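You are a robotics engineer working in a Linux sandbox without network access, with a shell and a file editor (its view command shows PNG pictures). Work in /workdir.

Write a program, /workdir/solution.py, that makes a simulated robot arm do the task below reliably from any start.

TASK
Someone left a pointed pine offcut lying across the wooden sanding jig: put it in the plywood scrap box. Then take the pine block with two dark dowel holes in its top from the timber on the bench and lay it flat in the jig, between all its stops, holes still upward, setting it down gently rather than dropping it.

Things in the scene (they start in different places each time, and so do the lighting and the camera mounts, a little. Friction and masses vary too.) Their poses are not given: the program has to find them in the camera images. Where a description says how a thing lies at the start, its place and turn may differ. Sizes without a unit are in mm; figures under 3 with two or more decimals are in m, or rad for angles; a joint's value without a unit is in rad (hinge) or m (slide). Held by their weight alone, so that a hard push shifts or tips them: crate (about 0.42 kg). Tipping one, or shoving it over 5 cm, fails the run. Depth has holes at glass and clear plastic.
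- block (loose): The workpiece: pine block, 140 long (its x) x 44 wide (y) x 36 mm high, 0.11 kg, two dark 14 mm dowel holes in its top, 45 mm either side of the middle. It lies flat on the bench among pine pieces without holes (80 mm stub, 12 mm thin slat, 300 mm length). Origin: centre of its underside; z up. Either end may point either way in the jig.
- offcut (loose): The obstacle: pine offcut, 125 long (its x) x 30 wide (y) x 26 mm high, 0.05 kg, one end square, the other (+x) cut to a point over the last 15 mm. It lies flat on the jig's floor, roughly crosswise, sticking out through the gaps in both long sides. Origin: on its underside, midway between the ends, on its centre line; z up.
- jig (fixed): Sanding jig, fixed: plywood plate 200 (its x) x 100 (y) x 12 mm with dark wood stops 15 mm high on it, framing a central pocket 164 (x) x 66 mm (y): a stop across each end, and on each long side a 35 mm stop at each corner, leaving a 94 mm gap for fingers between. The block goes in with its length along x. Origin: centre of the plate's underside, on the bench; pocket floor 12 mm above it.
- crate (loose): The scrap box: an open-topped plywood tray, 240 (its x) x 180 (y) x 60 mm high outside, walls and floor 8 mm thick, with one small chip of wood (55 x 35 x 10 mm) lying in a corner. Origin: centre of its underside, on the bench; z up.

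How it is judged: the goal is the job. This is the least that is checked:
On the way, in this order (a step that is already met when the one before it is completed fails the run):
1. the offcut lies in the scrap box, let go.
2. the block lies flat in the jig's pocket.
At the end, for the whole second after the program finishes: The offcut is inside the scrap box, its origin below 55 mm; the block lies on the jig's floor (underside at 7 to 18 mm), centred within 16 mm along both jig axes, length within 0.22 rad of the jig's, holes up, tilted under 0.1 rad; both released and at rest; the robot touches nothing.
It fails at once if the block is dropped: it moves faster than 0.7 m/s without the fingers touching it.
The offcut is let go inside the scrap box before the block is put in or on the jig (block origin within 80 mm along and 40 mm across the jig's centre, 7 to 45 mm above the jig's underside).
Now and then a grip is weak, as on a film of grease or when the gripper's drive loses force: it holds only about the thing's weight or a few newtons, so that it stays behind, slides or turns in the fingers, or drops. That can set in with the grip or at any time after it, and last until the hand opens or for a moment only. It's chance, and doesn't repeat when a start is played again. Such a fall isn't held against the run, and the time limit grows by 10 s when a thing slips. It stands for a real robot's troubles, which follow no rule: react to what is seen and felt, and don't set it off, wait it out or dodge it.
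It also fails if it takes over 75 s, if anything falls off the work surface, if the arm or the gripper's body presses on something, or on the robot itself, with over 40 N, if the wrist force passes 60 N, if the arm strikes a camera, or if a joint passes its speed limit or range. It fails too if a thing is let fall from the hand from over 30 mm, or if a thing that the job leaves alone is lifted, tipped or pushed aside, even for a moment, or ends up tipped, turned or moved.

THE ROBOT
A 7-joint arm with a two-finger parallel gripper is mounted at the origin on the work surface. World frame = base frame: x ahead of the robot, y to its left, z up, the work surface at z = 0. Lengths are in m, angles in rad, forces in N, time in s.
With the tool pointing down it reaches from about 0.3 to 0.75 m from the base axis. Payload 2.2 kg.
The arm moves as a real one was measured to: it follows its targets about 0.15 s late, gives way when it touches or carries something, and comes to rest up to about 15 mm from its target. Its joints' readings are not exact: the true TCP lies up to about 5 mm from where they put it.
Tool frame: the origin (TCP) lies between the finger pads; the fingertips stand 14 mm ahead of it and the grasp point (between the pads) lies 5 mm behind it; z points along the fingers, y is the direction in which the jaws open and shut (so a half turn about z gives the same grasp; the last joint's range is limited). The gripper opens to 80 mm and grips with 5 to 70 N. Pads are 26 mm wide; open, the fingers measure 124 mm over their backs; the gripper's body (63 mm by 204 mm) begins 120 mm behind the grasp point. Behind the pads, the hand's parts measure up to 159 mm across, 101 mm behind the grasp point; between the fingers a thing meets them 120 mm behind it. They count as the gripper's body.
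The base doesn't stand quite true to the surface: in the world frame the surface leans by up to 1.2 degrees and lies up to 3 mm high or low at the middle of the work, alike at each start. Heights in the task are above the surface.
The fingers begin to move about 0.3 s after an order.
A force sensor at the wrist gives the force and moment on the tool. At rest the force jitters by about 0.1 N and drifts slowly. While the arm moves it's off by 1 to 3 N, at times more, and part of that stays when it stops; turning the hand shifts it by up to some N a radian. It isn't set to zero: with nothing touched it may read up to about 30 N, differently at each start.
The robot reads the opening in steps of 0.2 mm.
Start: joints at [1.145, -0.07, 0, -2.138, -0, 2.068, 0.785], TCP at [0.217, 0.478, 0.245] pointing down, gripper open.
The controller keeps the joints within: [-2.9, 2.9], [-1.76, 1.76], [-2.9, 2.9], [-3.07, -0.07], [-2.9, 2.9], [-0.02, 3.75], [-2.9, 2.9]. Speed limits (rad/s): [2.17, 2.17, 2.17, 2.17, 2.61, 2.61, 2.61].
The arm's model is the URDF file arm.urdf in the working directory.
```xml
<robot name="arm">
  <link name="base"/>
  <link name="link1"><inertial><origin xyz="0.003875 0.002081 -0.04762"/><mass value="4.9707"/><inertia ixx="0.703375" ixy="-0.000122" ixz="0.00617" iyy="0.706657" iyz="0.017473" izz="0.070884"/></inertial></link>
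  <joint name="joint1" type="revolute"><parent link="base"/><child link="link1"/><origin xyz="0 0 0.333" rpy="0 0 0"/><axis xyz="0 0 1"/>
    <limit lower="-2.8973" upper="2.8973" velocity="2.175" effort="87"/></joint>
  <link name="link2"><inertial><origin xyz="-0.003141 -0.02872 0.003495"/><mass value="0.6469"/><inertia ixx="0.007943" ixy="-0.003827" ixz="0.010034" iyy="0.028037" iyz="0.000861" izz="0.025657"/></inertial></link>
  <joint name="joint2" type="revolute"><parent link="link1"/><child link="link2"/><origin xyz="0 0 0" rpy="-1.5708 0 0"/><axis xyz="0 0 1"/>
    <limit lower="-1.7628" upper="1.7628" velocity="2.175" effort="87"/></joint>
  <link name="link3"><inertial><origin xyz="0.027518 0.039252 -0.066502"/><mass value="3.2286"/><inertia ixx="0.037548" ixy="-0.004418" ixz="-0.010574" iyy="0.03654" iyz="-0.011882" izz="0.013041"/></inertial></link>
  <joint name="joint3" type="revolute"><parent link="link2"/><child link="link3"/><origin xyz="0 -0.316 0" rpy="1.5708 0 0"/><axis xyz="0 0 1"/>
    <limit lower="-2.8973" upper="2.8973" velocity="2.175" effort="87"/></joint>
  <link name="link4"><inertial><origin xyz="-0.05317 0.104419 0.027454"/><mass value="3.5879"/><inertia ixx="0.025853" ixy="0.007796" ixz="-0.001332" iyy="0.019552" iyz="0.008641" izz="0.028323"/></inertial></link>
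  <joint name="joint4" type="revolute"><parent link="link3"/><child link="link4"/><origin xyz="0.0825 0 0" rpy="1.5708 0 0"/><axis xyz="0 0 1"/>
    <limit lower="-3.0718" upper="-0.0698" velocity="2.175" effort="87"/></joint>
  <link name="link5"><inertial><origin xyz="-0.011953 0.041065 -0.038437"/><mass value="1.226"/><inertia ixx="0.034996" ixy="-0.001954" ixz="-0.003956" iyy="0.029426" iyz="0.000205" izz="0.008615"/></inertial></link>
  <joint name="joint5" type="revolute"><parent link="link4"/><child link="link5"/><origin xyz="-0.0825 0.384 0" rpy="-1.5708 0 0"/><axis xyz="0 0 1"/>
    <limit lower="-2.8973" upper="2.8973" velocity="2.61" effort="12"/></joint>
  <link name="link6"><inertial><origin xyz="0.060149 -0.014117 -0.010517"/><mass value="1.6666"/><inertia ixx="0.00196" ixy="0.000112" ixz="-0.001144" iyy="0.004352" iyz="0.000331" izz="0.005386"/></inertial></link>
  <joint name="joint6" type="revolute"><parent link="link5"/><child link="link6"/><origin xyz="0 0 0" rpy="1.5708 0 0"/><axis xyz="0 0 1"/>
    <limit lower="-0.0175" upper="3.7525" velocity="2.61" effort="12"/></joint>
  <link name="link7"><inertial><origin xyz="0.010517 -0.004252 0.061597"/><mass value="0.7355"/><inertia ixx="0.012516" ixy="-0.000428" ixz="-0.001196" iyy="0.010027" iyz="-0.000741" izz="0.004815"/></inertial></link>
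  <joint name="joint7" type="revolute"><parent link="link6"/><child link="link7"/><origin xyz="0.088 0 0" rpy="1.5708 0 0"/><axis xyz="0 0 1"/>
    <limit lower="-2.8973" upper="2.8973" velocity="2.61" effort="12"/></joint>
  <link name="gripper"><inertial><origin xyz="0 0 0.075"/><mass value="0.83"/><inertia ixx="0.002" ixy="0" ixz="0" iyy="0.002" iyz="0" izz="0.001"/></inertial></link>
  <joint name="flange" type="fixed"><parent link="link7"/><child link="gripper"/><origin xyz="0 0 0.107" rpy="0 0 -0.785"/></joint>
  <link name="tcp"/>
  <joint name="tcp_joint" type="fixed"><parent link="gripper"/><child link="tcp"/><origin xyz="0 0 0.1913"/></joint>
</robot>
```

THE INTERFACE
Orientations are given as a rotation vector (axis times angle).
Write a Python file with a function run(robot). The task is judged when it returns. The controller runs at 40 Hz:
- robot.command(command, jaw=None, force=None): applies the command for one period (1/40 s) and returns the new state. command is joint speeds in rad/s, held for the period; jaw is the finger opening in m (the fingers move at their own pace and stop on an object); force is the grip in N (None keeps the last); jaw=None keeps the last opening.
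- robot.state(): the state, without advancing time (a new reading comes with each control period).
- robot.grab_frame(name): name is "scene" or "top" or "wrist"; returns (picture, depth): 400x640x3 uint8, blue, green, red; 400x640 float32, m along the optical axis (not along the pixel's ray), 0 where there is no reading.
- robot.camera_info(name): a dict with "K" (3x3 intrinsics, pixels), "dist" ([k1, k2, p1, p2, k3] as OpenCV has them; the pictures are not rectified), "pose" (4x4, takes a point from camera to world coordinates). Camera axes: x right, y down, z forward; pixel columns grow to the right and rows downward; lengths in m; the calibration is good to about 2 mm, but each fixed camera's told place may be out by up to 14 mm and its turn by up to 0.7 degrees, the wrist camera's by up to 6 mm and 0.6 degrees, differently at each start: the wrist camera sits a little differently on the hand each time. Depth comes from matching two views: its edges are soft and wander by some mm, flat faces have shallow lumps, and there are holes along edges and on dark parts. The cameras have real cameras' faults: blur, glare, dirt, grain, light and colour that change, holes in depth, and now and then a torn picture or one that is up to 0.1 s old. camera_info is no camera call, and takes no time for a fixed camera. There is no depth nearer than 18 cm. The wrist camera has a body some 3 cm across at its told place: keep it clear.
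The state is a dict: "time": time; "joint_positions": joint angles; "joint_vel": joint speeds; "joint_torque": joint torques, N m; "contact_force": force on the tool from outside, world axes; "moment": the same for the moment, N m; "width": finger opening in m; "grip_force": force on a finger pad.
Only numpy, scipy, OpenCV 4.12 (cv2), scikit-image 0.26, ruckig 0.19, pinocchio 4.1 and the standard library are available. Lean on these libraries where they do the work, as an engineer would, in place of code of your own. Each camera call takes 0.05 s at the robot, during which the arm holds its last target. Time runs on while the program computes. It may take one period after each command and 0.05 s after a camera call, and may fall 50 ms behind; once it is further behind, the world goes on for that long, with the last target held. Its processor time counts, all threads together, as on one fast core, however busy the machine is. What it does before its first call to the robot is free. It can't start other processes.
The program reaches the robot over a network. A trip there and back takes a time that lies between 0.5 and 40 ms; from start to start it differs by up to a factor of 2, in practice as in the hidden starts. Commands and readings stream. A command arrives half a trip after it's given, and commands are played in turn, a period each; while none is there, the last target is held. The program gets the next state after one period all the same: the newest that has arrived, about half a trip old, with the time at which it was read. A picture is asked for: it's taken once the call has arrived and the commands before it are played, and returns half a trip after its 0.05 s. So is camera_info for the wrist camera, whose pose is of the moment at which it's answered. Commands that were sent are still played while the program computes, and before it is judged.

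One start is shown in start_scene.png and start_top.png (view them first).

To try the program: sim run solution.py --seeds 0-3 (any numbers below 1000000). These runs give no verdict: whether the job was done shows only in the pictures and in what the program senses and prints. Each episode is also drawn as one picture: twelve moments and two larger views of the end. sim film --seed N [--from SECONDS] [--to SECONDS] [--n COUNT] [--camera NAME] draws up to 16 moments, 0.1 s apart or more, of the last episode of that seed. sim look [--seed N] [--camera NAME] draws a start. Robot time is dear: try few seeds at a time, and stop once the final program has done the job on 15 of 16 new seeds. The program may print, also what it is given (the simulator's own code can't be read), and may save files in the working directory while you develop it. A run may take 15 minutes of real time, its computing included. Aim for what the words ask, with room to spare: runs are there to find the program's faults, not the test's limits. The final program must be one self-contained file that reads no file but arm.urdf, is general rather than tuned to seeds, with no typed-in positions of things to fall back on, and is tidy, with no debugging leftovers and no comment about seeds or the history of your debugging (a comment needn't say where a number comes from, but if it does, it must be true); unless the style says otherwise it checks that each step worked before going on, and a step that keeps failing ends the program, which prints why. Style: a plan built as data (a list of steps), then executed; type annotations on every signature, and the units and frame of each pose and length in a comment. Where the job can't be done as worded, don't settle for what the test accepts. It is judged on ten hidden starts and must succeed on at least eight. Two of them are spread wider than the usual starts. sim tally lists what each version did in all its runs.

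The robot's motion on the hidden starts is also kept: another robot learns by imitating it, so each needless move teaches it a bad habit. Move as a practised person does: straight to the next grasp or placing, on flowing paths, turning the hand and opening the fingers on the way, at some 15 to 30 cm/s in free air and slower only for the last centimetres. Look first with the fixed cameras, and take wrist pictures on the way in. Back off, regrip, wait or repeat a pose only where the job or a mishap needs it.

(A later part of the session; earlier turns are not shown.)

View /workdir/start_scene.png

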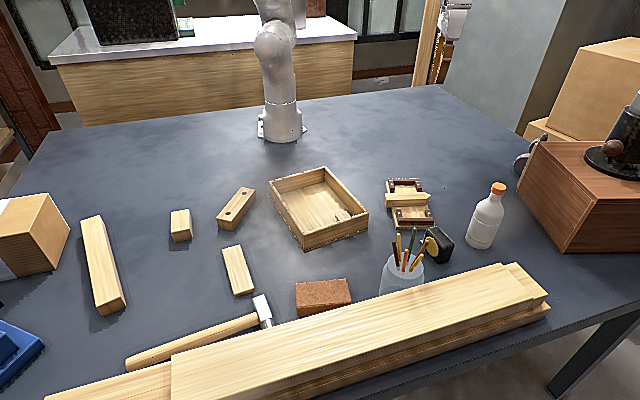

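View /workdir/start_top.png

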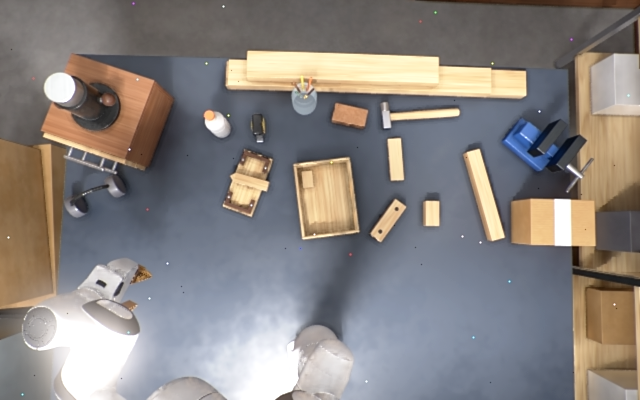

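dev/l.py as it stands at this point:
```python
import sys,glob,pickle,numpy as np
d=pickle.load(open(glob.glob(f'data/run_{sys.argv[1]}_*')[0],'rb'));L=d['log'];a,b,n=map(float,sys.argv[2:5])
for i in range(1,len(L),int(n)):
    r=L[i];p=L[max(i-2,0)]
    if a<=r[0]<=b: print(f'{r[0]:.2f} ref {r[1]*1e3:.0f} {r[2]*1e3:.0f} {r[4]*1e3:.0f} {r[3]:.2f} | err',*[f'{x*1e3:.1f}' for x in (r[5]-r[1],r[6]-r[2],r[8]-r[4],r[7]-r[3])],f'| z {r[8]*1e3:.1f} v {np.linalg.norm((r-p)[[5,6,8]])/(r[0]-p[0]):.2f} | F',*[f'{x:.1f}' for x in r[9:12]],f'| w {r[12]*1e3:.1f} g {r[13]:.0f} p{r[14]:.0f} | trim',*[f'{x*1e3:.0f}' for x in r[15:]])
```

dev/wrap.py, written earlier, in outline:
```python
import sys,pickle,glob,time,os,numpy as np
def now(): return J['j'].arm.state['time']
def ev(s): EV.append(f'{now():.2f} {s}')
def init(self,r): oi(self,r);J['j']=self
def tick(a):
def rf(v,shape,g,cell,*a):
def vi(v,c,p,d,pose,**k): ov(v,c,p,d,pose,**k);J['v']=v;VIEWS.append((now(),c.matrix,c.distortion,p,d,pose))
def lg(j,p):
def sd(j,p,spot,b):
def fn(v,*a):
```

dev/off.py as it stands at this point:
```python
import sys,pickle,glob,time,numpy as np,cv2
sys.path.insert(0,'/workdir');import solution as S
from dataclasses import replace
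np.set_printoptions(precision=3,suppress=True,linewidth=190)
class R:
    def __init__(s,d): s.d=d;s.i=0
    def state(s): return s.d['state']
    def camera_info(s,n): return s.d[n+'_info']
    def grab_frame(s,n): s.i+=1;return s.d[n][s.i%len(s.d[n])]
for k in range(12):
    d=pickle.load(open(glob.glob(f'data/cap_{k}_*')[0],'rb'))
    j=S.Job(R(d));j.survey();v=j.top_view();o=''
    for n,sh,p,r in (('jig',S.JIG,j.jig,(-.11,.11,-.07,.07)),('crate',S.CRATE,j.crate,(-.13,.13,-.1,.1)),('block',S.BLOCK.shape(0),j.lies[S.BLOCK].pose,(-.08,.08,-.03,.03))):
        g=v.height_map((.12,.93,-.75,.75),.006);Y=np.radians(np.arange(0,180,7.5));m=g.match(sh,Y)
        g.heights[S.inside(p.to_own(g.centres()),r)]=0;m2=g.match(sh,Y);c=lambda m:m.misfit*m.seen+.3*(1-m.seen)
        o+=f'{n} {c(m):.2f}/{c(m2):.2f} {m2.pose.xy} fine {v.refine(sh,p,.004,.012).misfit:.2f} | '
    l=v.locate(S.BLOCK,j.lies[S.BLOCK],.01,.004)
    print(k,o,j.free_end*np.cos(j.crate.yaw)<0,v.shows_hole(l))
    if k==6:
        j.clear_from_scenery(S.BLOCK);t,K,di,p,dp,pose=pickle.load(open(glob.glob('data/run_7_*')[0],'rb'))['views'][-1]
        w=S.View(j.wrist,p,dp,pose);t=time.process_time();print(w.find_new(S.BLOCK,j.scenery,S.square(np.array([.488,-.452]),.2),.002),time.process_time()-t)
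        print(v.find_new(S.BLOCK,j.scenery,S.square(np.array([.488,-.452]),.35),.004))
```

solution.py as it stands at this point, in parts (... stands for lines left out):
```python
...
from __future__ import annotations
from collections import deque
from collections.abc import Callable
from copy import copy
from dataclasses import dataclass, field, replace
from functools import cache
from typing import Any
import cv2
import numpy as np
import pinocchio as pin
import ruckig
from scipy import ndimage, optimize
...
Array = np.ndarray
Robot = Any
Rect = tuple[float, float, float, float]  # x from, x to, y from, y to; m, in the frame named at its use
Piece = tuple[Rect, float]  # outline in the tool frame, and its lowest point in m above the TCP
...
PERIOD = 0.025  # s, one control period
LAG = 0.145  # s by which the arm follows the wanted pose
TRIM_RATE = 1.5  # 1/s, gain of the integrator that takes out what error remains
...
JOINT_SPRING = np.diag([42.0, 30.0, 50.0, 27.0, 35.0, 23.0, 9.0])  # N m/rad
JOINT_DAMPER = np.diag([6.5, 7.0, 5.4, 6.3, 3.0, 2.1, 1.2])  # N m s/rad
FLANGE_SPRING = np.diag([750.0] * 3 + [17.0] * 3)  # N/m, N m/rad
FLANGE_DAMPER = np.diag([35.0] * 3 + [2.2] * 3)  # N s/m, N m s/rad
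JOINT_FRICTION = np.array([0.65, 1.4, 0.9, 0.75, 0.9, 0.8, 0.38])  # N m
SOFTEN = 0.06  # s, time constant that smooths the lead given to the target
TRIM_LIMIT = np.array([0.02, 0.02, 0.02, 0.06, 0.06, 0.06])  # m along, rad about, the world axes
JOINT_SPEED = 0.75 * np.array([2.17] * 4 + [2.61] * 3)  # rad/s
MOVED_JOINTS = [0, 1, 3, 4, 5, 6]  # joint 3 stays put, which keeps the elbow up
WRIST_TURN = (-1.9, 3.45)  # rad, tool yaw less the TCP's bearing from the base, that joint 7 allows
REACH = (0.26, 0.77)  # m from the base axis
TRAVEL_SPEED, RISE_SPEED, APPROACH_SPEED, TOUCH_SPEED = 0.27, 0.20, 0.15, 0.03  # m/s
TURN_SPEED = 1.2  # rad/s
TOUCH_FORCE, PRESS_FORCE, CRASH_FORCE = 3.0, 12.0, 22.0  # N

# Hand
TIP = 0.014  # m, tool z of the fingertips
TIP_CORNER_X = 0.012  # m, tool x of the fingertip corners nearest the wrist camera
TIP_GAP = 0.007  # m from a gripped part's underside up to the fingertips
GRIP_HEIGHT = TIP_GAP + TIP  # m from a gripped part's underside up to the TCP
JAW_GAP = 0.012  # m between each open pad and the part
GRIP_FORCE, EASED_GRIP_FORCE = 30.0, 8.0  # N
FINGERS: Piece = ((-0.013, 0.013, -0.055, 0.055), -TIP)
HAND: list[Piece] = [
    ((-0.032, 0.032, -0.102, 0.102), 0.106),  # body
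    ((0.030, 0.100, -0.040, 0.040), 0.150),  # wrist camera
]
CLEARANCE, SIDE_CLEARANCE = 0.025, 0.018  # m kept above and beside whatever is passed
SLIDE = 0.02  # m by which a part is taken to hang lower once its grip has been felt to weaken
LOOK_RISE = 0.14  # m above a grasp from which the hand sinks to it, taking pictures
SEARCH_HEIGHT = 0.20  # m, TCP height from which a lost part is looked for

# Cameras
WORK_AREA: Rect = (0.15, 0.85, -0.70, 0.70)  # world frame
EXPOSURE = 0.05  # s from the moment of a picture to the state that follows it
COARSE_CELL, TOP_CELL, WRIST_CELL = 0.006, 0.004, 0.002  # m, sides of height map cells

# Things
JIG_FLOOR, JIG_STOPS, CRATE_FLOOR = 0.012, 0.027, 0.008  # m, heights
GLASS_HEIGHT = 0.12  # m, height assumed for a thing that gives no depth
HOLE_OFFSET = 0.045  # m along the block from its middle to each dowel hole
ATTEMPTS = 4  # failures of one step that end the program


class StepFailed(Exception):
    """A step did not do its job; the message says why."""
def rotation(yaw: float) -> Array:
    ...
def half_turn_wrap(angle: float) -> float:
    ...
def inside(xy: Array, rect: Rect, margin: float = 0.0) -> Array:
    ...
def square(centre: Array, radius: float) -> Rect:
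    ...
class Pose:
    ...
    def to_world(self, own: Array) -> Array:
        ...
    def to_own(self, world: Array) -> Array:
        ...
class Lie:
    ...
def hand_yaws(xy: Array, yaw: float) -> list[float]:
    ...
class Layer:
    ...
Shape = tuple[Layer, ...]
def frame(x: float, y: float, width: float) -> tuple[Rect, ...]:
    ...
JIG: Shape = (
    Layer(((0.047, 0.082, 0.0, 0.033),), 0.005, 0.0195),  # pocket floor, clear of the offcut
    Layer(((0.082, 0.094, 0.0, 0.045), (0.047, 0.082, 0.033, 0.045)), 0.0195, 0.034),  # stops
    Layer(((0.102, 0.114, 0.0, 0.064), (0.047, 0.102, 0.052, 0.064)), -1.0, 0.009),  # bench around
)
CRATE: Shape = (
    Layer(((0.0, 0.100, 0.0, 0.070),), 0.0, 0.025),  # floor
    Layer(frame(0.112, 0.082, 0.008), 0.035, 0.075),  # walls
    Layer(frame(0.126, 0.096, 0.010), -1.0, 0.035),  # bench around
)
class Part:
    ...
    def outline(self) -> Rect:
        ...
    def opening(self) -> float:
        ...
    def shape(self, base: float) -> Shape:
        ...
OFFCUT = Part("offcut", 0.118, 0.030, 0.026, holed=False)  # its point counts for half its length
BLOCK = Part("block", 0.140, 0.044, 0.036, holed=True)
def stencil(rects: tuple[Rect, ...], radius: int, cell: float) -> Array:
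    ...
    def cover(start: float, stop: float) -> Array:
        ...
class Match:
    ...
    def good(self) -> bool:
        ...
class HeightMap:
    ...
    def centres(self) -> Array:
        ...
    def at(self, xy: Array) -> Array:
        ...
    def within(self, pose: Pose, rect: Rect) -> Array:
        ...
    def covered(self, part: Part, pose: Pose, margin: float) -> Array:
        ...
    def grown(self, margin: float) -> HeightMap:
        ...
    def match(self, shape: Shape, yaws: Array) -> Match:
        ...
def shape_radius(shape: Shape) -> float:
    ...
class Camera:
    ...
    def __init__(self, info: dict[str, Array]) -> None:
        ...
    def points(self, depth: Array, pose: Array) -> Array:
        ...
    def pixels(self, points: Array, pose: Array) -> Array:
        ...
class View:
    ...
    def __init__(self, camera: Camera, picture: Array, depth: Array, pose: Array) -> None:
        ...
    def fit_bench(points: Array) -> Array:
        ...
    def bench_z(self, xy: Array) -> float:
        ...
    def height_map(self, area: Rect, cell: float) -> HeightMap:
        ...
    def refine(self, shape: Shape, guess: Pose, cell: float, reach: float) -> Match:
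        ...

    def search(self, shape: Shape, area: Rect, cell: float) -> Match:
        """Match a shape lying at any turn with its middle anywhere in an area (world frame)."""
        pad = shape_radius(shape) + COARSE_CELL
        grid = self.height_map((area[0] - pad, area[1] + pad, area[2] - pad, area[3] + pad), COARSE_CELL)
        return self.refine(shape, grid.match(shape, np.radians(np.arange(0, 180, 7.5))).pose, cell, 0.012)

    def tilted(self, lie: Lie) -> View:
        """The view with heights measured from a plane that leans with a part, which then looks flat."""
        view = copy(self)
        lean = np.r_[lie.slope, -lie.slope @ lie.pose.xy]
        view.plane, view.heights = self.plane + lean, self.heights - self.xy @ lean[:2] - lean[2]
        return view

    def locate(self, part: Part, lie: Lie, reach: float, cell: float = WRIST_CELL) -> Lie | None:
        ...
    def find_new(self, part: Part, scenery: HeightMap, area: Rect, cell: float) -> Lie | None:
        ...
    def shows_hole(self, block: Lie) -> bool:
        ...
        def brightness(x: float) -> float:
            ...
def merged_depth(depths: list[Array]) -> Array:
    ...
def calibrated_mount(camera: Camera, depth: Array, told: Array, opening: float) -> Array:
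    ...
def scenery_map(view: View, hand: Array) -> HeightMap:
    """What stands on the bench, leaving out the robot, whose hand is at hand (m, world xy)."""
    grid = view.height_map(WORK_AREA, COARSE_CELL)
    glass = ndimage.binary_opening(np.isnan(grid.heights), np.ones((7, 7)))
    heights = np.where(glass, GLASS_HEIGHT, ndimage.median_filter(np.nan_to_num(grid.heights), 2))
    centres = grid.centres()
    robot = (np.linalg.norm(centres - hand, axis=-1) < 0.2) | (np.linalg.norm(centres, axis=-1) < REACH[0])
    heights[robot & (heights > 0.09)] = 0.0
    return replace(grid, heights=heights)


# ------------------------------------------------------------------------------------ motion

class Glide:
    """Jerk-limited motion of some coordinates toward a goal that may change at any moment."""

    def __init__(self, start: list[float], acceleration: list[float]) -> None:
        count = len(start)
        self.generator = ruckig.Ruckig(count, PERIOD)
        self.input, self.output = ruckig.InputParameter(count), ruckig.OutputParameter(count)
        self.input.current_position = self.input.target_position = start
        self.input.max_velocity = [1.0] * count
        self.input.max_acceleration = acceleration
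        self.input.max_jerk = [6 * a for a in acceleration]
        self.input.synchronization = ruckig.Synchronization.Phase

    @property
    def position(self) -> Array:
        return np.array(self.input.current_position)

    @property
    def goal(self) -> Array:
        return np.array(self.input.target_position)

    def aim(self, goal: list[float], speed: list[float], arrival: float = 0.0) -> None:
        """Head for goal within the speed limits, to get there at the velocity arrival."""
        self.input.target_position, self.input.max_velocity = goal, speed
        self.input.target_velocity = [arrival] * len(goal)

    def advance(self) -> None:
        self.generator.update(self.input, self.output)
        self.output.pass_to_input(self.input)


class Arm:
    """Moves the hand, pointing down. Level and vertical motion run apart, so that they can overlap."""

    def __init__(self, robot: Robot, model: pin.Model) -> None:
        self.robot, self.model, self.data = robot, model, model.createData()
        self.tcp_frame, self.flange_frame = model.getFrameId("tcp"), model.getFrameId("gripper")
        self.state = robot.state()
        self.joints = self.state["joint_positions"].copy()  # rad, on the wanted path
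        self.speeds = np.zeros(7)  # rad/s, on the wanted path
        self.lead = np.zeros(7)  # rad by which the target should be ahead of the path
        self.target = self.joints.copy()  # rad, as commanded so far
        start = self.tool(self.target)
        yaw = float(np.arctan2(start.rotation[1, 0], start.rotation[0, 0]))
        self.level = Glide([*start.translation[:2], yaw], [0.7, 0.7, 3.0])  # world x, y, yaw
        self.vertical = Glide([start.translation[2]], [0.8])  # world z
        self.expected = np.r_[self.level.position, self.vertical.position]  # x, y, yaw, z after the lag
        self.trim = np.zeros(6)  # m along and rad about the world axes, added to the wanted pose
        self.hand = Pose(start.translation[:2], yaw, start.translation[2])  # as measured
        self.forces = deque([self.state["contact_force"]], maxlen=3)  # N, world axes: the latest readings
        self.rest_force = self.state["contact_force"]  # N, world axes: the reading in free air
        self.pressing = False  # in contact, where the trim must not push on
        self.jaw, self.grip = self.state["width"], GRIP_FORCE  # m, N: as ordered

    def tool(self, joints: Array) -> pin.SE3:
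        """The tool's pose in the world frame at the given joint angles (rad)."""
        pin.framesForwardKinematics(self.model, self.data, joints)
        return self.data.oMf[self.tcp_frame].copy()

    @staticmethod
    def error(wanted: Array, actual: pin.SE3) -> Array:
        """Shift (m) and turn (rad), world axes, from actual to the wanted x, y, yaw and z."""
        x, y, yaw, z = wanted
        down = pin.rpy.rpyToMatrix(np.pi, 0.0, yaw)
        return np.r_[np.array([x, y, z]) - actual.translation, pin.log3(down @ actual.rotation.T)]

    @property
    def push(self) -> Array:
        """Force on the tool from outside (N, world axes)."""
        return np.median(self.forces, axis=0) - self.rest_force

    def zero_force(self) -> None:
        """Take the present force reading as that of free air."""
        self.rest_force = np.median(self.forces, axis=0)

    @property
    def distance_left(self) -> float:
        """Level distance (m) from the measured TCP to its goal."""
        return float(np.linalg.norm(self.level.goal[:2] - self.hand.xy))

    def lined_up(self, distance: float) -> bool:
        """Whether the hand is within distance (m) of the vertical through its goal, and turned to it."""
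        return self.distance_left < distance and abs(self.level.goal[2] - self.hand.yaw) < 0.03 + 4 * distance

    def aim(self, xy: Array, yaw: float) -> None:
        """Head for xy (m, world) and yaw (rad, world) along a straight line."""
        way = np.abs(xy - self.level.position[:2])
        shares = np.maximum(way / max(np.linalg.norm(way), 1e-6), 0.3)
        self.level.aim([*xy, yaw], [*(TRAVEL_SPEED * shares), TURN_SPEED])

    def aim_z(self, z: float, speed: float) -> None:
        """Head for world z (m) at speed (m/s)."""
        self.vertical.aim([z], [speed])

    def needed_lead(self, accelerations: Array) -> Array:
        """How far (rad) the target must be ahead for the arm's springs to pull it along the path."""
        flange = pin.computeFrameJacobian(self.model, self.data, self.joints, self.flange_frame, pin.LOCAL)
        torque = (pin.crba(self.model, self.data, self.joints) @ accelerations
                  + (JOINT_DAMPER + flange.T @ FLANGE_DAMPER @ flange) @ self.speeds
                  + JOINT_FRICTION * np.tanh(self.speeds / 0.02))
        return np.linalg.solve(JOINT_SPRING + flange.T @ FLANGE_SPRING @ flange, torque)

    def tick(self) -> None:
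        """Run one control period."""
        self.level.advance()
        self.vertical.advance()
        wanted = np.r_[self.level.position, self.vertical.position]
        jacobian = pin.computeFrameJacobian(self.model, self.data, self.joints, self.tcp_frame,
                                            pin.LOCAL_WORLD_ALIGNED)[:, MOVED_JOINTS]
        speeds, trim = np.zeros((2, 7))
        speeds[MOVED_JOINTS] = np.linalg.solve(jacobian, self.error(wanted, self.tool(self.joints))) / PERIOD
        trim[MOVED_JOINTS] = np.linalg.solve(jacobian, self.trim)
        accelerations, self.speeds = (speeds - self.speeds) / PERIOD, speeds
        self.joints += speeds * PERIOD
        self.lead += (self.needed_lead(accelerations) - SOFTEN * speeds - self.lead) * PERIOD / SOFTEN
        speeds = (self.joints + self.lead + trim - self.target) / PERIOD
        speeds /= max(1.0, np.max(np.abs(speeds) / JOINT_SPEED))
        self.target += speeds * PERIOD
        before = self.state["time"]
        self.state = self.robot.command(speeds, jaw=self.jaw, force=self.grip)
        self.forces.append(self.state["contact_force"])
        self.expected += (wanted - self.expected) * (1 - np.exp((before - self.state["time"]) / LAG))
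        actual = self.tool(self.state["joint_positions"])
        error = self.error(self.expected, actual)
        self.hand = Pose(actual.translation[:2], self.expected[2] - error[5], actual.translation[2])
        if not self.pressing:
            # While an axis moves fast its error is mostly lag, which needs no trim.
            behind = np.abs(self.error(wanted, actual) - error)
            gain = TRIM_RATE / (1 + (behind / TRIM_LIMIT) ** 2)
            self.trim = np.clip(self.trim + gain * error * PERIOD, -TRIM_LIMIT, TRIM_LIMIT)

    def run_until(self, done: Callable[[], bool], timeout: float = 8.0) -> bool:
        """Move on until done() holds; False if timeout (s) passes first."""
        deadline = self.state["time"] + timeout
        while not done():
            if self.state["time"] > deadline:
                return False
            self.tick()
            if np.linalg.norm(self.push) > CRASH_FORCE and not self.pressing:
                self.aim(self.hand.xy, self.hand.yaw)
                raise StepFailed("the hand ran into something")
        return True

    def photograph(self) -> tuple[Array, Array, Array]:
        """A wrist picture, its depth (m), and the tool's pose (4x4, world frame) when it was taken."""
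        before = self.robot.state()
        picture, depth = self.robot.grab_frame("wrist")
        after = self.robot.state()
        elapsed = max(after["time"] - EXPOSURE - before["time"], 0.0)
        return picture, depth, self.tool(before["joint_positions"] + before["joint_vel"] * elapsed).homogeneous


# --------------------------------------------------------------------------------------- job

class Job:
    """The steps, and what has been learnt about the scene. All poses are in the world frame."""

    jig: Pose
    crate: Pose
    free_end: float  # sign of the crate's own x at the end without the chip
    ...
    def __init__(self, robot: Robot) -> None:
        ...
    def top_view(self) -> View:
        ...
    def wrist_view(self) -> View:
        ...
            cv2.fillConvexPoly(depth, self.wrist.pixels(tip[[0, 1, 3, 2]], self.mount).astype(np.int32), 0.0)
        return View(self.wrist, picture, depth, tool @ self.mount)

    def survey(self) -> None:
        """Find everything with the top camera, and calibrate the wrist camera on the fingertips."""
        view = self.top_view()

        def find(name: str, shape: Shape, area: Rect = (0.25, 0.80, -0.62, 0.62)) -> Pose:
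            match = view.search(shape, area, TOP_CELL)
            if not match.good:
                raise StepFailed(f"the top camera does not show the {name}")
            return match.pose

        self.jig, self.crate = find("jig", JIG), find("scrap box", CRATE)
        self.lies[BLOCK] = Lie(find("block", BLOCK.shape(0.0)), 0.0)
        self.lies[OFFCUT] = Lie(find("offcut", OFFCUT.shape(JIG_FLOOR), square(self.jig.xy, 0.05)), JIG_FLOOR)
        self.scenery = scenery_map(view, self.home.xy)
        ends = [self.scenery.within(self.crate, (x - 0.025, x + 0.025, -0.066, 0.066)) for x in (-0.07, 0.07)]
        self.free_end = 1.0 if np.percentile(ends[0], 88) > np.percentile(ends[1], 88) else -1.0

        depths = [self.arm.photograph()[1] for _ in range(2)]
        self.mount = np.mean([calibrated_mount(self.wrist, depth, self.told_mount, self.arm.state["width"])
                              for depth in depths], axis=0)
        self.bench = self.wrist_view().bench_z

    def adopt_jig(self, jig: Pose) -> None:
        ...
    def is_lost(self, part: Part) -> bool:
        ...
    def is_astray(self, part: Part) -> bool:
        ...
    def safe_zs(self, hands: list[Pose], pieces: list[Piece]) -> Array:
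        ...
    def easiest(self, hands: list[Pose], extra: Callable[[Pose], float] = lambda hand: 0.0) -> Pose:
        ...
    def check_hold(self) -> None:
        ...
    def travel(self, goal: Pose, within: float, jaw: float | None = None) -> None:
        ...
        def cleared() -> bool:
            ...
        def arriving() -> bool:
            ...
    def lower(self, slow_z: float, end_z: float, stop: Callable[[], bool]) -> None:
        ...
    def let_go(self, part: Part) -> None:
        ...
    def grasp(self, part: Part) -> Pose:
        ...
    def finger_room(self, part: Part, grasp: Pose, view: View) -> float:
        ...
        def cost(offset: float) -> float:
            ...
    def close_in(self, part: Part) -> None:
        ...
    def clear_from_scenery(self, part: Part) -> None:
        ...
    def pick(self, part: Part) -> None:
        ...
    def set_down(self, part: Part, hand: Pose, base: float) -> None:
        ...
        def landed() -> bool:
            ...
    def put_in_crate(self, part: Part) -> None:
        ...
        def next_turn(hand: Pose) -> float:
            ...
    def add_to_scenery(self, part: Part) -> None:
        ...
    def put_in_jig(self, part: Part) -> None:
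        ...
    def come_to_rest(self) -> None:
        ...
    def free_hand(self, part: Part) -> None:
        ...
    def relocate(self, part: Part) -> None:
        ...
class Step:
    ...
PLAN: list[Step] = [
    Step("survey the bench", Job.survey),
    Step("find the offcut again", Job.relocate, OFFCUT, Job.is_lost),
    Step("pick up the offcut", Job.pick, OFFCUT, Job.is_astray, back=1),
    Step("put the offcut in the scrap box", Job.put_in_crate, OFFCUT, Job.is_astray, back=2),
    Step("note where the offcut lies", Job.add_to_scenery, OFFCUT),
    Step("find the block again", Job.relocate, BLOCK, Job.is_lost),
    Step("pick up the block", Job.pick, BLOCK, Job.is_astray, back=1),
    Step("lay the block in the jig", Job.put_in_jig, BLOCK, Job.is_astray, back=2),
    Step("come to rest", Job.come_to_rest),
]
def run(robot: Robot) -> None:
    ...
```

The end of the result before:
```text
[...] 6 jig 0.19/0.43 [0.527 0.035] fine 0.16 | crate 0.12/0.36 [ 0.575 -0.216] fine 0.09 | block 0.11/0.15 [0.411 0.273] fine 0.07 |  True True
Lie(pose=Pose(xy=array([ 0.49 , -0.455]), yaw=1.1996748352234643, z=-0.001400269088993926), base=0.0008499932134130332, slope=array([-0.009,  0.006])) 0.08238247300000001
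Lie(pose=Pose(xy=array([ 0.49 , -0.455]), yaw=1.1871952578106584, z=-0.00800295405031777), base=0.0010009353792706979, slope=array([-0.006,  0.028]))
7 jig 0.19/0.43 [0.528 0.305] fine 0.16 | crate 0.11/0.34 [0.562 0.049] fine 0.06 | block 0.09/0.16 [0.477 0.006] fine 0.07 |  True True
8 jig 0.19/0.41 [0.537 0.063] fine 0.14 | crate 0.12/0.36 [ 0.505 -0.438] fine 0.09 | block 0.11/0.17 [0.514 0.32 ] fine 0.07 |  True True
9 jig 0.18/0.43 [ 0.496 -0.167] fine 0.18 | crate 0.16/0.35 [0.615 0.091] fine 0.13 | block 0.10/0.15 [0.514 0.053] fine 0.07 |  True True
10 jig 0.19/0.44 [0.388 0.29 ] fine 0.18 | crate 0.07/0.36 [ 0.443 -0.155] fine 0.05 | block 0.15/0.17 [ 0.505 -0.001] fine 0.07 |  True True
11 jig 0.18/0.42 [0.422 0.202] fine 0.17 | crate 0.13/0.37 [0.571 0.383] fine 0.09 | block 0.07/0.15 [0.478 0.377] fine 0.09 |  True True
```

```bash
cd /workdir; python3 - <<'E'
s=open('solution.py').read()
def rep(a,b):
    global s
    assert s.count(a)==1,a
    s=s.replace(a,b)
rep('''    def tilted(self''','''    def without(self, pose: Pose, rect: Rect) -> View:
        """The view with bare bench in a rectangle given in pose's frame."""
        view = copy(self)
        view.heights = np.where(inside(pose.to_own(self.xy), rect), 0.0, self.heights)
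        return view

    def find_block(self) -> Lie | None:
        """The block on the bench: the best-shaped bar that shows a hole, or else the best-shaped bar."""
        view, bars = self, []
        for _ in range(3):
            pose = view.search(BLOCK.shape(0.0), SURVEY_AREA, TOP_CELL).pose
            bar = self.locate(BLOCK, Lie(pose, 0.0), 0.008, TOP_CELL)
            if bar and self.shows_hole(bar):
                return bar
            bars += [bar] if bar else []
            view = view.without(pose, BLOCK.outline)
        return bars[0] if bars else None

    def tilted(self''')
rep("EXPOSURE = 0.05","SURVEY_AREA: Rect = (0.25, 0.80, -0.62, 0.62)  # world frame, where a thing's middle may be\nEXPOSURE = 0.05")
rep("area: Rect = (0.25, 0.80, -0.62, 0.62)) -> Pose","area: Rect) -> Pose")
rep('''        self.jig, self.crate = find("jig", JIG), find("scrap box", CRATE)
        self.lies[BLOCK] = Lie(find("block", BLOCK.shape(0.0)), 0.0)
''','''        self.jig, self.crate = find("jig", JIG, SURVEY_AREA), find("scrap box", CRATE, SURVEY_AREA)
        block = view.without(self.jig, JIG_OUTLINE).without(self.crate, CRATE_OUTLINE).find_block()
        if block is None:
            raise StepFailed("the top camera does not show the block")
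        self.lies[BLOCK] = Lie(block.pose, 0.0)
''')
rep("GLASS_HEIGHT = 0.12","JIG_OUTLINE: Rect = (-0.105, 0.105, -0.065, 0.065)  # own frame, with the offcut's ends\nCRATE_OUTLINE: Rect = (-0.125, 0.125, -0.095, 0.095)  # own frame\nGLASS_HEIGHT = 0.12")
rep('''        ends = [self.scenery.within(self.crate, (x - 0.025, x + 0.025, -0.066, 0.066)) for x in (-0.07, 0.07)]
        self.free_end = 1.0 if np.percentile(ends[0], 88) > np.percentile(ends[1], 88) else -1.0
''','''        floor = view.height_map(square(self.crate.xy, 0.15), TOP_CELL)
        corners = {(x, y): floor.within(self.crate, square(np.array([0.075 * x, 0.052 * y]), 0.014))
                   for x in (-1, 1) for y in (-1, 1)}
        self.free_end = -max(corners, key=lambda c: np.median(corners[c]) if len(corners[c]) else 0.0)[0]
''')
rep("free_end: float","free_end: int")
open('solution.py','w').write(s)
s=open('dev/off.py').read()
s=s.replace("g=v.height_map((.12","g=(v.without(j.jig,S.JIG_OUTLINE).without(j.crate,S.CRATE_OUTLINE) if n=='block' else v).height_map((.12")
s=s.replace("    l=v.loc","    f=v.height_map(S.square(j.crate.xy,.15),.004);o+=str(np.array([np.median(f.within(j.crate,S.square(np.array([.075*x,.052*y]),.014))) for x in (-1,1) for y in (-1,1)]))\n    l=v.loc")
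open('dev/off.py','w').write(s)
E
OMP_NUM_THREADS=1 python3 dev/off.py | cut -d'|' -f3-; sim run dev/wrap.py --seeds 7-12 | grep -v ' c0.00'
```

```text
 block 0.10/0.18 [ 0.425 -0.184] fine 0.07 | [0.01  0.008 0.01  0.014] True True
 block 0.11/0.17 [ 0.635 -0.273] fine 0.08 | [0.018 0.012 0.009 0.009] True True
 block 0.12/0.19 [ 0.606 -0.396] fine 0.09 | [0.013 0.006 0.011 0.008] True True
 block 0.10/0.19 [ 0.563 -0.271] fine 0.07 | [0.018 0.01  0.011 0.01 ] True True
 block 0.11/0.19 [ 0.498 -0.167] fine 0.07 | [0.015 0.006 0.012 0.007] True True
 block 0.09/0.19 [ 0.618 -0.138] fine 0.06 | [0.01  0.007 0.009 0.016] True True
 block 0.11/0.19 [ 0.453 -0.188] fine 0.08 | [0.009 0.008 0.007 0.02 ] True True
Lie(pose=Pose(xy=array([ 0.49 , -0.455]), yaw=1.1996748352234643, z=-0.001400269088993926), base=0.0008499932134130332, slope=array([-0.009,  0.006])) 0.08138223599999961
Lie(pose=Pose(xy=array([ 0.491, -0.455]), yaw=1.1886937742867278, z=-0.008172491637064874), base=0.0008289919394017017, slope=array([-0.008,  0.028]))
 block 0.09/0.17 [ 0.438 -0.204] fine 0.07 | [0.007 0.008 0.009 0.018] True True
 block 0.11/0.18 [ 0.42  -0.166] fine 0.07 | [0.008 0.006 0.008 0.019] True True
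 block 0.10/0.19 [ 0.494 -0.379] fine 0.07 | [0.007 0.007 0.006 0.015] True True
 block 0.15/0.19 [ 0.552 -0.254] fine 0.08 | [0.016 0.008 0.008 0.008] True True
 block 0.07/0.17 [ 0.738 -0.061] fine 0.08 | [0.016 0.007 0.004 0.008] True True
seed 7: ran (20.52 s, 0.2 s of it while the program computed)
  peaks (forces smoothed over 0.04 s; joint_speed as a share of its limit): {'wrist_N': 6.96, 'joint_speed': 0.41}
  printed:
    Done: the offcut is in the scrap box and the block lies in the jig.
    /workdir/data/run_10_16589.pkl [0.0035 0.0015]
    4.38 held w 27.9 off 0.0 z-under 22.2 xyerr 0.2
    7.38 letgo offcut z-bench 29.4 push [-1.5526  1.065   6.0193] xyerr 1.5
    8.48 RESULT offcut [-2.2085  3.6837] yaw -0.051 h 9.3
    13.03 held w 42.6 off 0.0 z-under 22.8 xyerr 1.4
    17.60 letgo block z-bench 42.1 push [-1.8228 -1.1549  7.2887] xyerr 2.1
    18.65 RESULT block [ 2.098 -0.493] yaw -0.010 h 13.2
    19.23 FINAL block in jig (tool axes) [ 1.2928 -0.5872] jig shift [0.8028 0.0838] mis 0.02 yaw -0.19
seed 8: ran (19.49 s, 0.13 s of it while the program computed)
  peaks (forces smoothed over 0.04 s; joint_speed as a share of its limit): {'wrist_N': 8.53, 'joint_speed': 0.54}
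  printed:
    Done: the offcut is in the scrap box and the block lies in the jig.
    /workdir/data/run_9_16590.pkl [0.0048 0.0016]
    5.03 held w 27.9 off 0.0 z-under 22.6 xyerr 1.1
    7.73 letgo offcut z-bench 33.7 push [-1.955  -1.8036  4.0703] xyerr 0.8
    8.78 RESULT offcut [0.7373 1.8998] yaw -0.057 h 9.1
    13.62 held w 42.6 off 0.0 z-under 22.7 xyerr 1.6
    16.54 letgo block z-bench 36.6 push [ 0.6896 -1.0255  4.8268] xyerr 1.1
    17.59 RESULT block [ 1.8947 -0.0363] yaw 0.009 h 12.9
    18.19 FINAL block in jig (tool axes) [0.2176 1.2902] jig shift [ 1.6771 -1.3279] mis 0.02 yaw 0.24
seed 9: ran (18.45 s, 0.14 s of it while the program computed)
  peaks (forces smoothed over 0.04 s; joint_speed as a share of its limit): {'wrist_N': 6.63, 'joint_speed': 0.33}
  printed:
    Done: the offcut is in the scrap box and the block lies in the jig.
    /workdir/data/run_8_16591.pkl [ 0.0033 -0.0027]
    4.32 held w 27.9 off 0.0 z-under 22.6 xyerr 0.7
    7.09 letgo offcut z-bench 31.5 push [-1.0192  0.8331  4.7161] xyerr 1.7
    8.17 RESULT offcut [5.1089 3.211 ] yaw -0.066 h 9.1
    11.72 held w 42.4 off 0.0 z-under 22.6 xyerr 0.8
    15.53 letgo block z-bench 36.2 push [-1.4399 -1.7274  3.2303] xyerr 1.4
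    16.57 RESULT block [ 1.1965 -0.0447] yaw -0.015 h 13.0
    17.15 FINAL block in jig (tool axes) [-0.6914  1.8105] jig shift [ 1.8879 -1.8563] mis 0.02 yaw 0.25
seed 10: ran (20.55 s, 0.12 s of it while the program computed)
  peaks (forces smoothed over 0.04 s; joint_speed as a share of its limit): {'wrist_N': 8.21, 'joint_speed': 0.41}
  printed:
    Done: the offcut is in the scrap box and the block lies in the jig.
    /workdir/data/run_11_16592.pkl [0.006  0.0037]
    4.88 held w 28.5 off 0.0 z-under 22.6 xyerr 1.0
    8.03 letgo offcut z-bench 31.4 push [ 0.453  -0.9992  3.0111] xyerr 0.9
    9.11 RESULT offcut [0.9216 1.8366] yaw -0.047 h 9.1
    14.62 held w 43.9 off 0.0 z-under 22.0 xyerr 0.8
    17.62 letgo block z-bench 34.0 push [-4.4116 -1.7673  9.4547] xyerr 2.5
    18.68 RESULT block [-2.9612  3.3696] yaw 0.069 h 12.9
    19.25 FINAL block in jig (tool axes) [-4.8554  2.1167] jig shift [1.9026 1.2603] mis 0.01 yaw 2.89
seed 11: ran (23.8 s, 0.19 s of it while the program computed)
  peaks (forces smoothed over 0.04 s; joint_speed as a share of its limit): {'wrist_N': 7.12, 'joint_speed': 0.47}
  printed:
    14.4 s: could not lay the block in the jig: the block slipped from the fingers
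    Done: the offcut is in the scrap box and the block lies in the jig.
    /workdir/data/run_13_18753.pkl [ 0.0078 -0.0029]
    5.42 held w 28.2 off 0.0 z-under 22.2 xyerr 0.8
    8.18 letgo offcut z-bench 33.5 push [ 0.2621 -1.6079  4.644 ] xyerr 0.4
    9.25 RESULT offcut [0.5446 2.2013] yaw -0.050 h 9.3
    13.89 held w 42.6 off 0.0 z-under 22.7 xyerr 1.5
    15.47 find_new Lie(pose=Pose(xy=array([ 0.4045, -0.2703]), yaw=0.270290411681742, z=-0.00440129525399327), base=0.000826761854449895, slope=array([0.003 , 0.0101]))
    18.07 held w 42.6 off 0.0 z-under 22.5 xyerr 1.2
    20.88 letgo block z-bench 38.3 push [-3.6187 -0.252   8.4375] xyerr 0.8
    21.93 RESULT block [1.7999 0.4754] yaw 0.013 h 13.1
    22.50 FINAL block in jig (tool axes) [-0.1472  1.4183] jig shift [ 1.9466 -0.941 ] mis 0.02 yaw -0.36
seed 12: ran (18.1 s, 0.1 s of it while the program computed)
  peaks (forces smoothed over 0.04 s; joint_speed as a share of its limit): {'wrist_N': 7.85, 'joint_speed': 0.29}
  printed:
    Done: the offcut is in the scrap box and the block lies in the jig.
    /workdir/data/run_12_18857.pkl [0.0025 0.0006]
    4.36 held w 27.9 off 0.0 z-under 22.1 xyerr 0.1
    7.23 letgo offcut z-bench 29.7 push [-0.9407  0.4341  4.8617] xyerr 1.0
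    8.31 RESULT offcut [2.9002 2.68  ] yaw -0.011 h 8.9
    11.95 held w 42.6 off 0.0 z-under 22.5 xyerr 0.6
    15.15 letgo block z-bench 33.5 push [-2.465  -1.5379  3.1753] xyerr 1.1
    16.20 RESULT block [0.7284 0.2625] yaw 0.015 h 12.9
    16.80 FINAL block in jig (tool axes) [-2.4077  2.3798] jig shift [ 3.1367 -2.1189] mis 0.01 yaw -0.24
seed 7 drawn, picture: /workdir/pics/film_27_7.png
seed 8 drawn, picture: /workdir/pics/film_27_8.png
seed 9 drawn, picture: /workdir/pics/film_27_9.png
seed 10 drawn, picture: /workdir/pics/film_27_10.png
seed 11 drawn, picture: /workdir/pics/film_27_11.png
seed 12 drawn, picture: /workdir/pics/film_27_12.png
6 run
```

```bash
cd /workdir; sed -i 's/TIP_CORNER_X = 0.012 /TIP_CORNER_X = 0.0105 /' solution.py; python3 dev/l.py 11 13.8 18.4 4 | cut -d'|' -f1,3-5; python3 dev/l.py 13 13.7 18.2 5 | cut -d'|' -f1,3-5
cat > dev/inj.py <<'E'
import sys;sys.path.insert(0,'/workdir/dev')
import wrap,numpy as np
from wrap import S,J,ev
done=set()
def drop(part,cond):
    oc=S.Job.check_hold
    def ch(j):
        if j.held is part and part not in done and cond(j):
            done.add(part);ev('INJECT drop');j.arm.jaw=part.width+.006
            for _ in range(20): j.arm.tick()
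            j.arm.jaw=0.
        oc(j)
    S.Job.check_hold=ch
def misplace(part,where):
    o=S.Job.set_down
    def sd(j,p,hand,base):
        if p is part and p not in done:
            done.add(p);ev('INJECT misplace');h=where(j,hand);j.travel(S.Pose(h.xy,h.yaw,h.z+.03),.005)
            j.lower(h.z+.012,h.z-.02,lambda:j.arm.push[2]>3);j.let_go(p);j.lies[p]=S.Lie(h,0.);raise S.StepFailed('staged')
        o(j,p,hand,base)
    S.Job.set_down=sd
E
cat > dev/i1.py <<'E'
import sys;sys.path.insert(0,'/workdir/dev')
from inj import *
drop(S.OFFCUT,lambda j:np.linalg.norm(j.arm.hand.xy-j.jig.xy)>.02)
drop(S.BLOCK,lambda j:np.linalg.norm(j.arm.hand.xy-j.lies[S.BLOCK].pose.xy)>.08)
run=wrap.run
E
sim run dev/i1.py --seeds 7 | grep -v ' c0.00'
```

```text
13.82 ref 685 -183 25 1.62 | z 28.2 v 0.02 | F 0.1 -0.4 0.1 | w 68.0 g 0 p0 
13.93 ref 685 -183 22 1.62 | z 25.9 v 0.02 | F 0.2 -0.0 0.2 | w 68.0 g 0 p0 
14.03 ref 685 -183 19 1.62 | z 23.3 v 0.03 | F -0.0 -0.0 0.1 | w 68.0 g 0 p0 
14.12 ref 685 -183 17 1.62 | z 20.3 v 0.03 | F 0.1 -0.2 0.1 | w 68.0 g 0 p0 
14.22 ref 685 -183 17 1.62 | z 17.8 v 0.02 | F 0.2 -0.2 -0.3 | w 68.0 g 0 p0 
14.32 ref 685 -183 17 1.62 | z 17.6 v 0.00 | F 0.1 0.2 0.1 | w 68.0 g 0 p0 
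14.43 ref 685 -183 17 1.62 | z 17.6 v 0.00 | F -0.2 0.2 -0.0 | w 61.8 g 0 p0 
14.53 ref 685 -183 17 1.62 | z 17.7 v 0.00 | F 0.4 0.1 -0.1 | w 52.2 g 0 p0 
14.62 ref 685 -183 17 1.62 | z 17.7 v 0.00 | F 0.2 -0.0 -0.2 | w 43.9 g 28 p1 
14.72 ref 685 -183 18 1.62 | z 17.7 v 0.00 | F -0.0 0.2 -0.1 | w 43.9 g 28 p1 
14.82 ref 685 -183 23 1.62 | z 17.8 v 0.00 | F -0.2 0.3 -1.0 | w 43.9 g 28 p1 
14.93 ref 685 -183 36 1.62 | z 20.0 v 0.03 | F 0.2 0.1 -2.4 | w 43.9 g 28 p1 
15.03 ref 685 -183 51 1.62 | z 28.8 v 0.11 | F 0.4 -0.1 -2.5 | w 43.9 g 28 p1 
15.12 ref 685 -183 65 1.62 | z 43.4 v 0.16 | F 0.9 -0.4 -1.5 | w 43.9 g 28 p0 
15.22 ref 681 -179 73 1.64 | z 58.5 v 0.14 | F 0.3 -0.1 -0.2 | w 43.9 g 28 p0 
15.32 ref 672 -169 74 1.68 | z 68.6 v 0.09 | F 0.9 -1.1 -0.3 | w 43.9 g 28 p0 
15.43 ref 658 -153 74 1.75 | z 72.0 v 0.14 | F 0.9 -1.3 0.1 | w 43.9 g 28 p0 
15.53 ref 644 -134 74 1.85 | z 72.3 v 0.21 | F 0.6 -0.9 -1.0 | w 43.9 g 28 p0 
15.62 ref 630 -114 74 1.97 | z 72.2 v 0.25 | F 0.3 -1.1 -0.8 | w 43.9 g 28 p0 
15.72 ref 615 -95 74 2.09 | z 72.2 v 0.25 | F -0.9 -1.0 0.1 | w 43.9 g 28 p0 
15.82 ref 601 -75 74 2.21 | z 72.4 v 0.25 | F 0.9 -0.6 -1.3 | w 43.9 g 28 p0 
15.93 ref 587 -56 74 2.33 | z 72.8 v 0.24 | F 1.0 -0.8 -1.2 | w 43.9 g 28 p0 
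16.02 ref 572 -36 74 2.45 | z 73.0 v 0.24 | F 0.7 -0.8 -0.0 | w 43.9 g 28 p0 
16.12 ref 558 -16 73 2.57 | z 73.1 v 0.24 | F 1.2 -1.6 -0.5 | w 43.9 g 28 p0 
16.23 ref 544 3 73 2.69 | z 72.7 v 0.24 | F 1.2 -1.5 -0.7 | w 43.9 g 28 p0 
16.32 ref 530 22 73 2.78 | z 72.4 v 0.24 | F 0.6 -0.6 -0.9 | w 43.9 g 28 p0 
16.43 ref 517 36 73 2.84 | z 72.4 v 0.23 | F 0.6 0.2 -0.9 | w 43.9 g 28 p0 
16.52 ref 509 44 73 2.88 | z 72.6 v 0.19 | F -0.2 0.2 0.0 | w 43.9 g 28 p0 
16.62 ref 507 46 72 2.88 | z 72.7 v 0.11 | F -1.0 0.5 0.6 | w 43.9 g 28 p0 
16.73 ref 507 46 65 2.88 | z 71.4 v 0.03 | F -0.9 0.3 1.3 | w 43.9 g 28 p0 
16.82 ref 507 46 56 2.88 | z 66.5 v 0.06 | F -0.3 -0.2 1.2 | w 43.9 g 28 p0 
16.93 ref 507 46 49 2.88 | z 58.3 v 0.09 | F 0.0 -0.6 0.5 | w 43.9 g 28 p0 
17.02 ref 507 46 45 2.88 | z 50.3 v 0.07 | F 0.1 -1.0 -0.5 | w 43.9 g 28 p0 
17.12 ref 507 46 42 2.88 | z 45.2 v 0.04 | F 0.1 -0.7 -0.0 | w 43.9 g 28 p0 
17.23 ref 507 46 39 2.88 | z 41.9 v 0.03 | F -0.1 -0.5 0.3 | w 43.9 g 28 p0 
17.32 ref 507 46 36 2.88 | z 39.4 v 0.02 | F -0.2 -0.5 0.0 | w 43.9 g 28 p0 
17.43 ref 507 46 33 2.88 | z 37.0 v 0.02 | F 0.2 -1.1 0.5 | w 43.9 g 28 p0 
17.52 ref 507 46 30 2.88 | z 34.3 v 0.03 | F 0.2 -0.6 0.1 | w 43.9 g 28 p0 
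17.62 ref 507 46 27 2.88 | z 32.1 v 0.02 | F -4.4 -1.8 9.5 | w 43.9 g 29 p0 
17.73 ref 507 46 25 2.88 | z 32.2 v 0.00 | F -2.0 -1.5 5.9 | w 43.9 g 28 p1 
17.82 ref 507 46 26 2.88 | z 32.2 v 0.00 | F -2.0 -1.6 7.1 | w 43.9 g 28 p1 
17.93 ref 507 46 29 2.88 | z 32.3 v 0.00 | F -1.4 -1.4 4.5 | w 43.9 g 28 p1 
18.02 ref 507 46 31 2.88 | z 32.2 v 0.00 | F 0.4 -0.9 1.5 | w 50.2 g 0 p1 
18.12 ref 507 46 31 2.88 | z 32.1 v 0.00 | F -0.0 -0.9 1.2 | w 59.7 g 0 p1 
18.23 ref 507 46 35 2.88 | z 32.2 v 0.00 | F -0.0 -0.9 1.1 | w 66.8 g 0 p1 
18.32 ref 507 46 45 2.88 | z 34.2 v 0.03 | F -0.0 -0.9 0.2 | w 67.8 g 0 p1 
13.79 ref 403 -266 16 0.30 | z 17.8 v 0.00 | F 0.1 0.4 -0.5 | w 52.2 g 0 p0 
13.92 ref 403 -266 16 0.30 | z 17.9 v 0.00 | F -0.1 0.4 -0.6 | w 42.4 g 30 p1 
14.04 ref 403 -266 19 0.30 | z 17.9 v 0.00 | F -0.1 0.4 -0.3 | w 42.4 g 30 p1 
14.17 ref 403 -266 31 0.30 | z 19.4 v 0.02 | F -0.3 0.4 -2.4 | w 43.4 g 9 p1 
14.29 ref 403 -266 48 0.30 | z 29.2 v 0.10 | F 0.2 0.6 -2.3 | w 43.1 g 9 p1 
14.42 ref 403 -266 61 0.30 | z 46.1 v 0.14 | F -0.2 0.3 -1.5 | w 38.8 g 1 p0 
14.54 ref 404 -265 66 0.30 | z 60.5 v 0.10 | F 0.2 -0.5 0.3 | w 13.7 g 0 p0 
14.67 ref 403 -265 71 0.30 | z 66.7 v 0.04 | F 0.3 0.8 0.0 | w 1.0 g 0 p0 
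14.79 ref 403 -266 84 0.30 | z 71.0 v 0.04 | F -0.1 0.7 -1.1 | w 2.6 g 0 p0 
14.92 ref 403 -266 107 0.30 | z 83.3 v 0.13 | F -0.1 1.2 -1.8 | w 13.7 g 0 p0 
15.04 ref 403 -266 132 0.30 | z 105.7 v 0.19 | F 0.1 0.2 -0.9 | w 26.1 g 0 p0 
15.17 ref 403 -266 157 0.30 | z 131.2 v 0.21 | F 0.0 0.1 -0.3 | w 38.6 g 0 p0 
15.29 ref 403 -266 179 0.30 | z 156.5 v 0.20 | F -0.3 0.3 -0.5 | w 51.0 g 0 p0 
15.42 ref 403 -266 192 0.30 | z 178.4 v 0.16 | F -0.5 0.4 -0.3 | w 63.7 g 0 p0 
15.64 ref 403 -266 193 0.30 | z 192.5 v 0.01 | F 0.2 0.4 0.2 | w 68.0 g 0 p0 
15.77 ref 404 -268 184 0.29 | z 191.6 v 0.02 | F -0.0 0.4 0.3 | w 68.0 g 0 p0 
15.89 ref 404 -270 166 0.27 | z 182.6 v 0.10 | F -0.3 -0.1 1.0 | w 68.0 g 0 p0 
16.02 ref 405 -270 148 0.27 | z 164.8 v 0.15 | F 0.6 -0.3 -0.4 | w 68.0 g 0 p0 
16.14 ref 405 -270 129 0.27 | z 145.3 v 0.16 | F 0.2 0.3 -0.8 | w 68.0 g 0 p0 
16.32 ref 405 -270 110 0.27 | z 119.8 v 0.13 | F 0.4 0.2 -1.3 | w 68.0 g 0 p0 
16.44 ref 404 -269 91 0.26 | z 107.0 v 0.10 | F -0.3 0.9 -0.2 | w 68.0 g 0 p0 
16.62 ref 404 -269 73 0.25 | z 85.0 v 0.12 | F -0.0 0.1 -1.2 | w 68.0 g 0 p0 
16.75 ref 404 -269 54 0.25 | z 72.0 v 0.11 | F -0.1 -0.1 0.1 | w 68.0 g 0 p0 
16.88 ref 405 -269 39 0.25 | z 55.4 v 0.14 | F 0.4 0.2 -0.3 | w 68.0 g 0 p0 
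17.00 ref 405 -269 33 0.25 | z 40.1 v 0.11 | F 0.5 -0.1 -1.5 | w 68.0 g 0 p0 
17.12 ref 405 -269 29 0.25 | z 32.2 v 0.05 | F 0.1 -0.5 -1.1 | w 68.0 g 0 p0 
17.25 ref 405 -269 25 0.25 | z 28.6 v 0.02 | F 0.2 -0.4 -0.7 | w 68.0 g 0 p0 
17.38 ref 405 -269 21 0.25 | z 25.9 v 0.02 | F 0.0 -0.3 -0.4 | w 68.0 g 0 p0 
17.50 ref 405 -269 18 0.25 | z 22.8 v 0.03 | F 0.5 -0.3 -0.5 | w 68.0 g 0 p0 
17.62 ref 405 -269 17 0.25 | z 19.3 v 0.03 | F 1.0 0.0 -0.8 | w 68.0 g 0 p0 
17.75 ref 405 -269 17 0.25 | z 18.5 v 0.00 | F 0.8 -0.4 -0.4 | w 68.0 g 0 p0 
17.88 ref 405 -269 17 0.25 | z 18.5 v 0.00 | F 0.6 -0.1 -0.6 | w 61.8 g 0 p0 
18.00 ref 405 -269 17 0.25 | z 18.5 v 0.00 | F 0.6 -0.3 -0.7 | w 49.8 g 0 p0 
18.12 ref 405 -269 17 0.25 | z 18.5 v 0.00 | F 0.5 -0.2 -0.7 | w 42.2 g 30 p1 
seed 7: stopped at 40.29 s: the program stopped with an error, or used up its computing time (40.29 s, 0.53 s of it while the program computed)
  peaks (forces smoothed over 0.04 s; joint_speed as a share of its limit): {'wrist_N': 10.45, 'joint_speed': 0.57}
  printed:
    Traceback (most recent call last):
      File "/workdir/dev/wrap.py", line 46, in run
        pickle.dump(dict(log=np.array(LOG),views=VIEWS,ev=EV,scenery=(J['j'].scenery.heights,J['j'].scenery.origin)),open(f,'wb'));print(f,(J['j'].mount-J['j'].told_mount)[:2,3])
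        ~~~~~~~~~~~^^^^^^^^^^^^^^^^^^^^^^^^^^^^^^^^^^^^^^^^^^^^^^^^^^^^^^^^^^^^^^^^^^^^^^^^^^^^^^^^^^^^^^^^^^^^^^^^^^^^^^^^^^^^^^^
    OSError: [Errno 27] File too large
    5.7 s: could not put the offcut in the scrap box: the offcut slipped from the fingers
    10.5 s: could not pick up the offcut: the fingers met something on the way down to the offcut
    15.7 s: could not put the offcut in the scrap box: the offcut slipped from the fingers
    29.8 s: could not lay the block in the jig: the block slipped from the fingers
    33.3 s: could not pick up the block: the block does not lie with its holes up
    35.6 s: could not pick up the block: the block does not lie with its holes up
    37.9 s: could not pick up the block: the block does not lie with its holes up
    40.3 s: could not pick up the block: the block does not lie with its holes up
    Stopped: 4 tries to pick up the block failed, the last because the block does not lie with its holes up.
seed 7 drawn, picture: /workdir/pics/film_28_7.png
1 run
```

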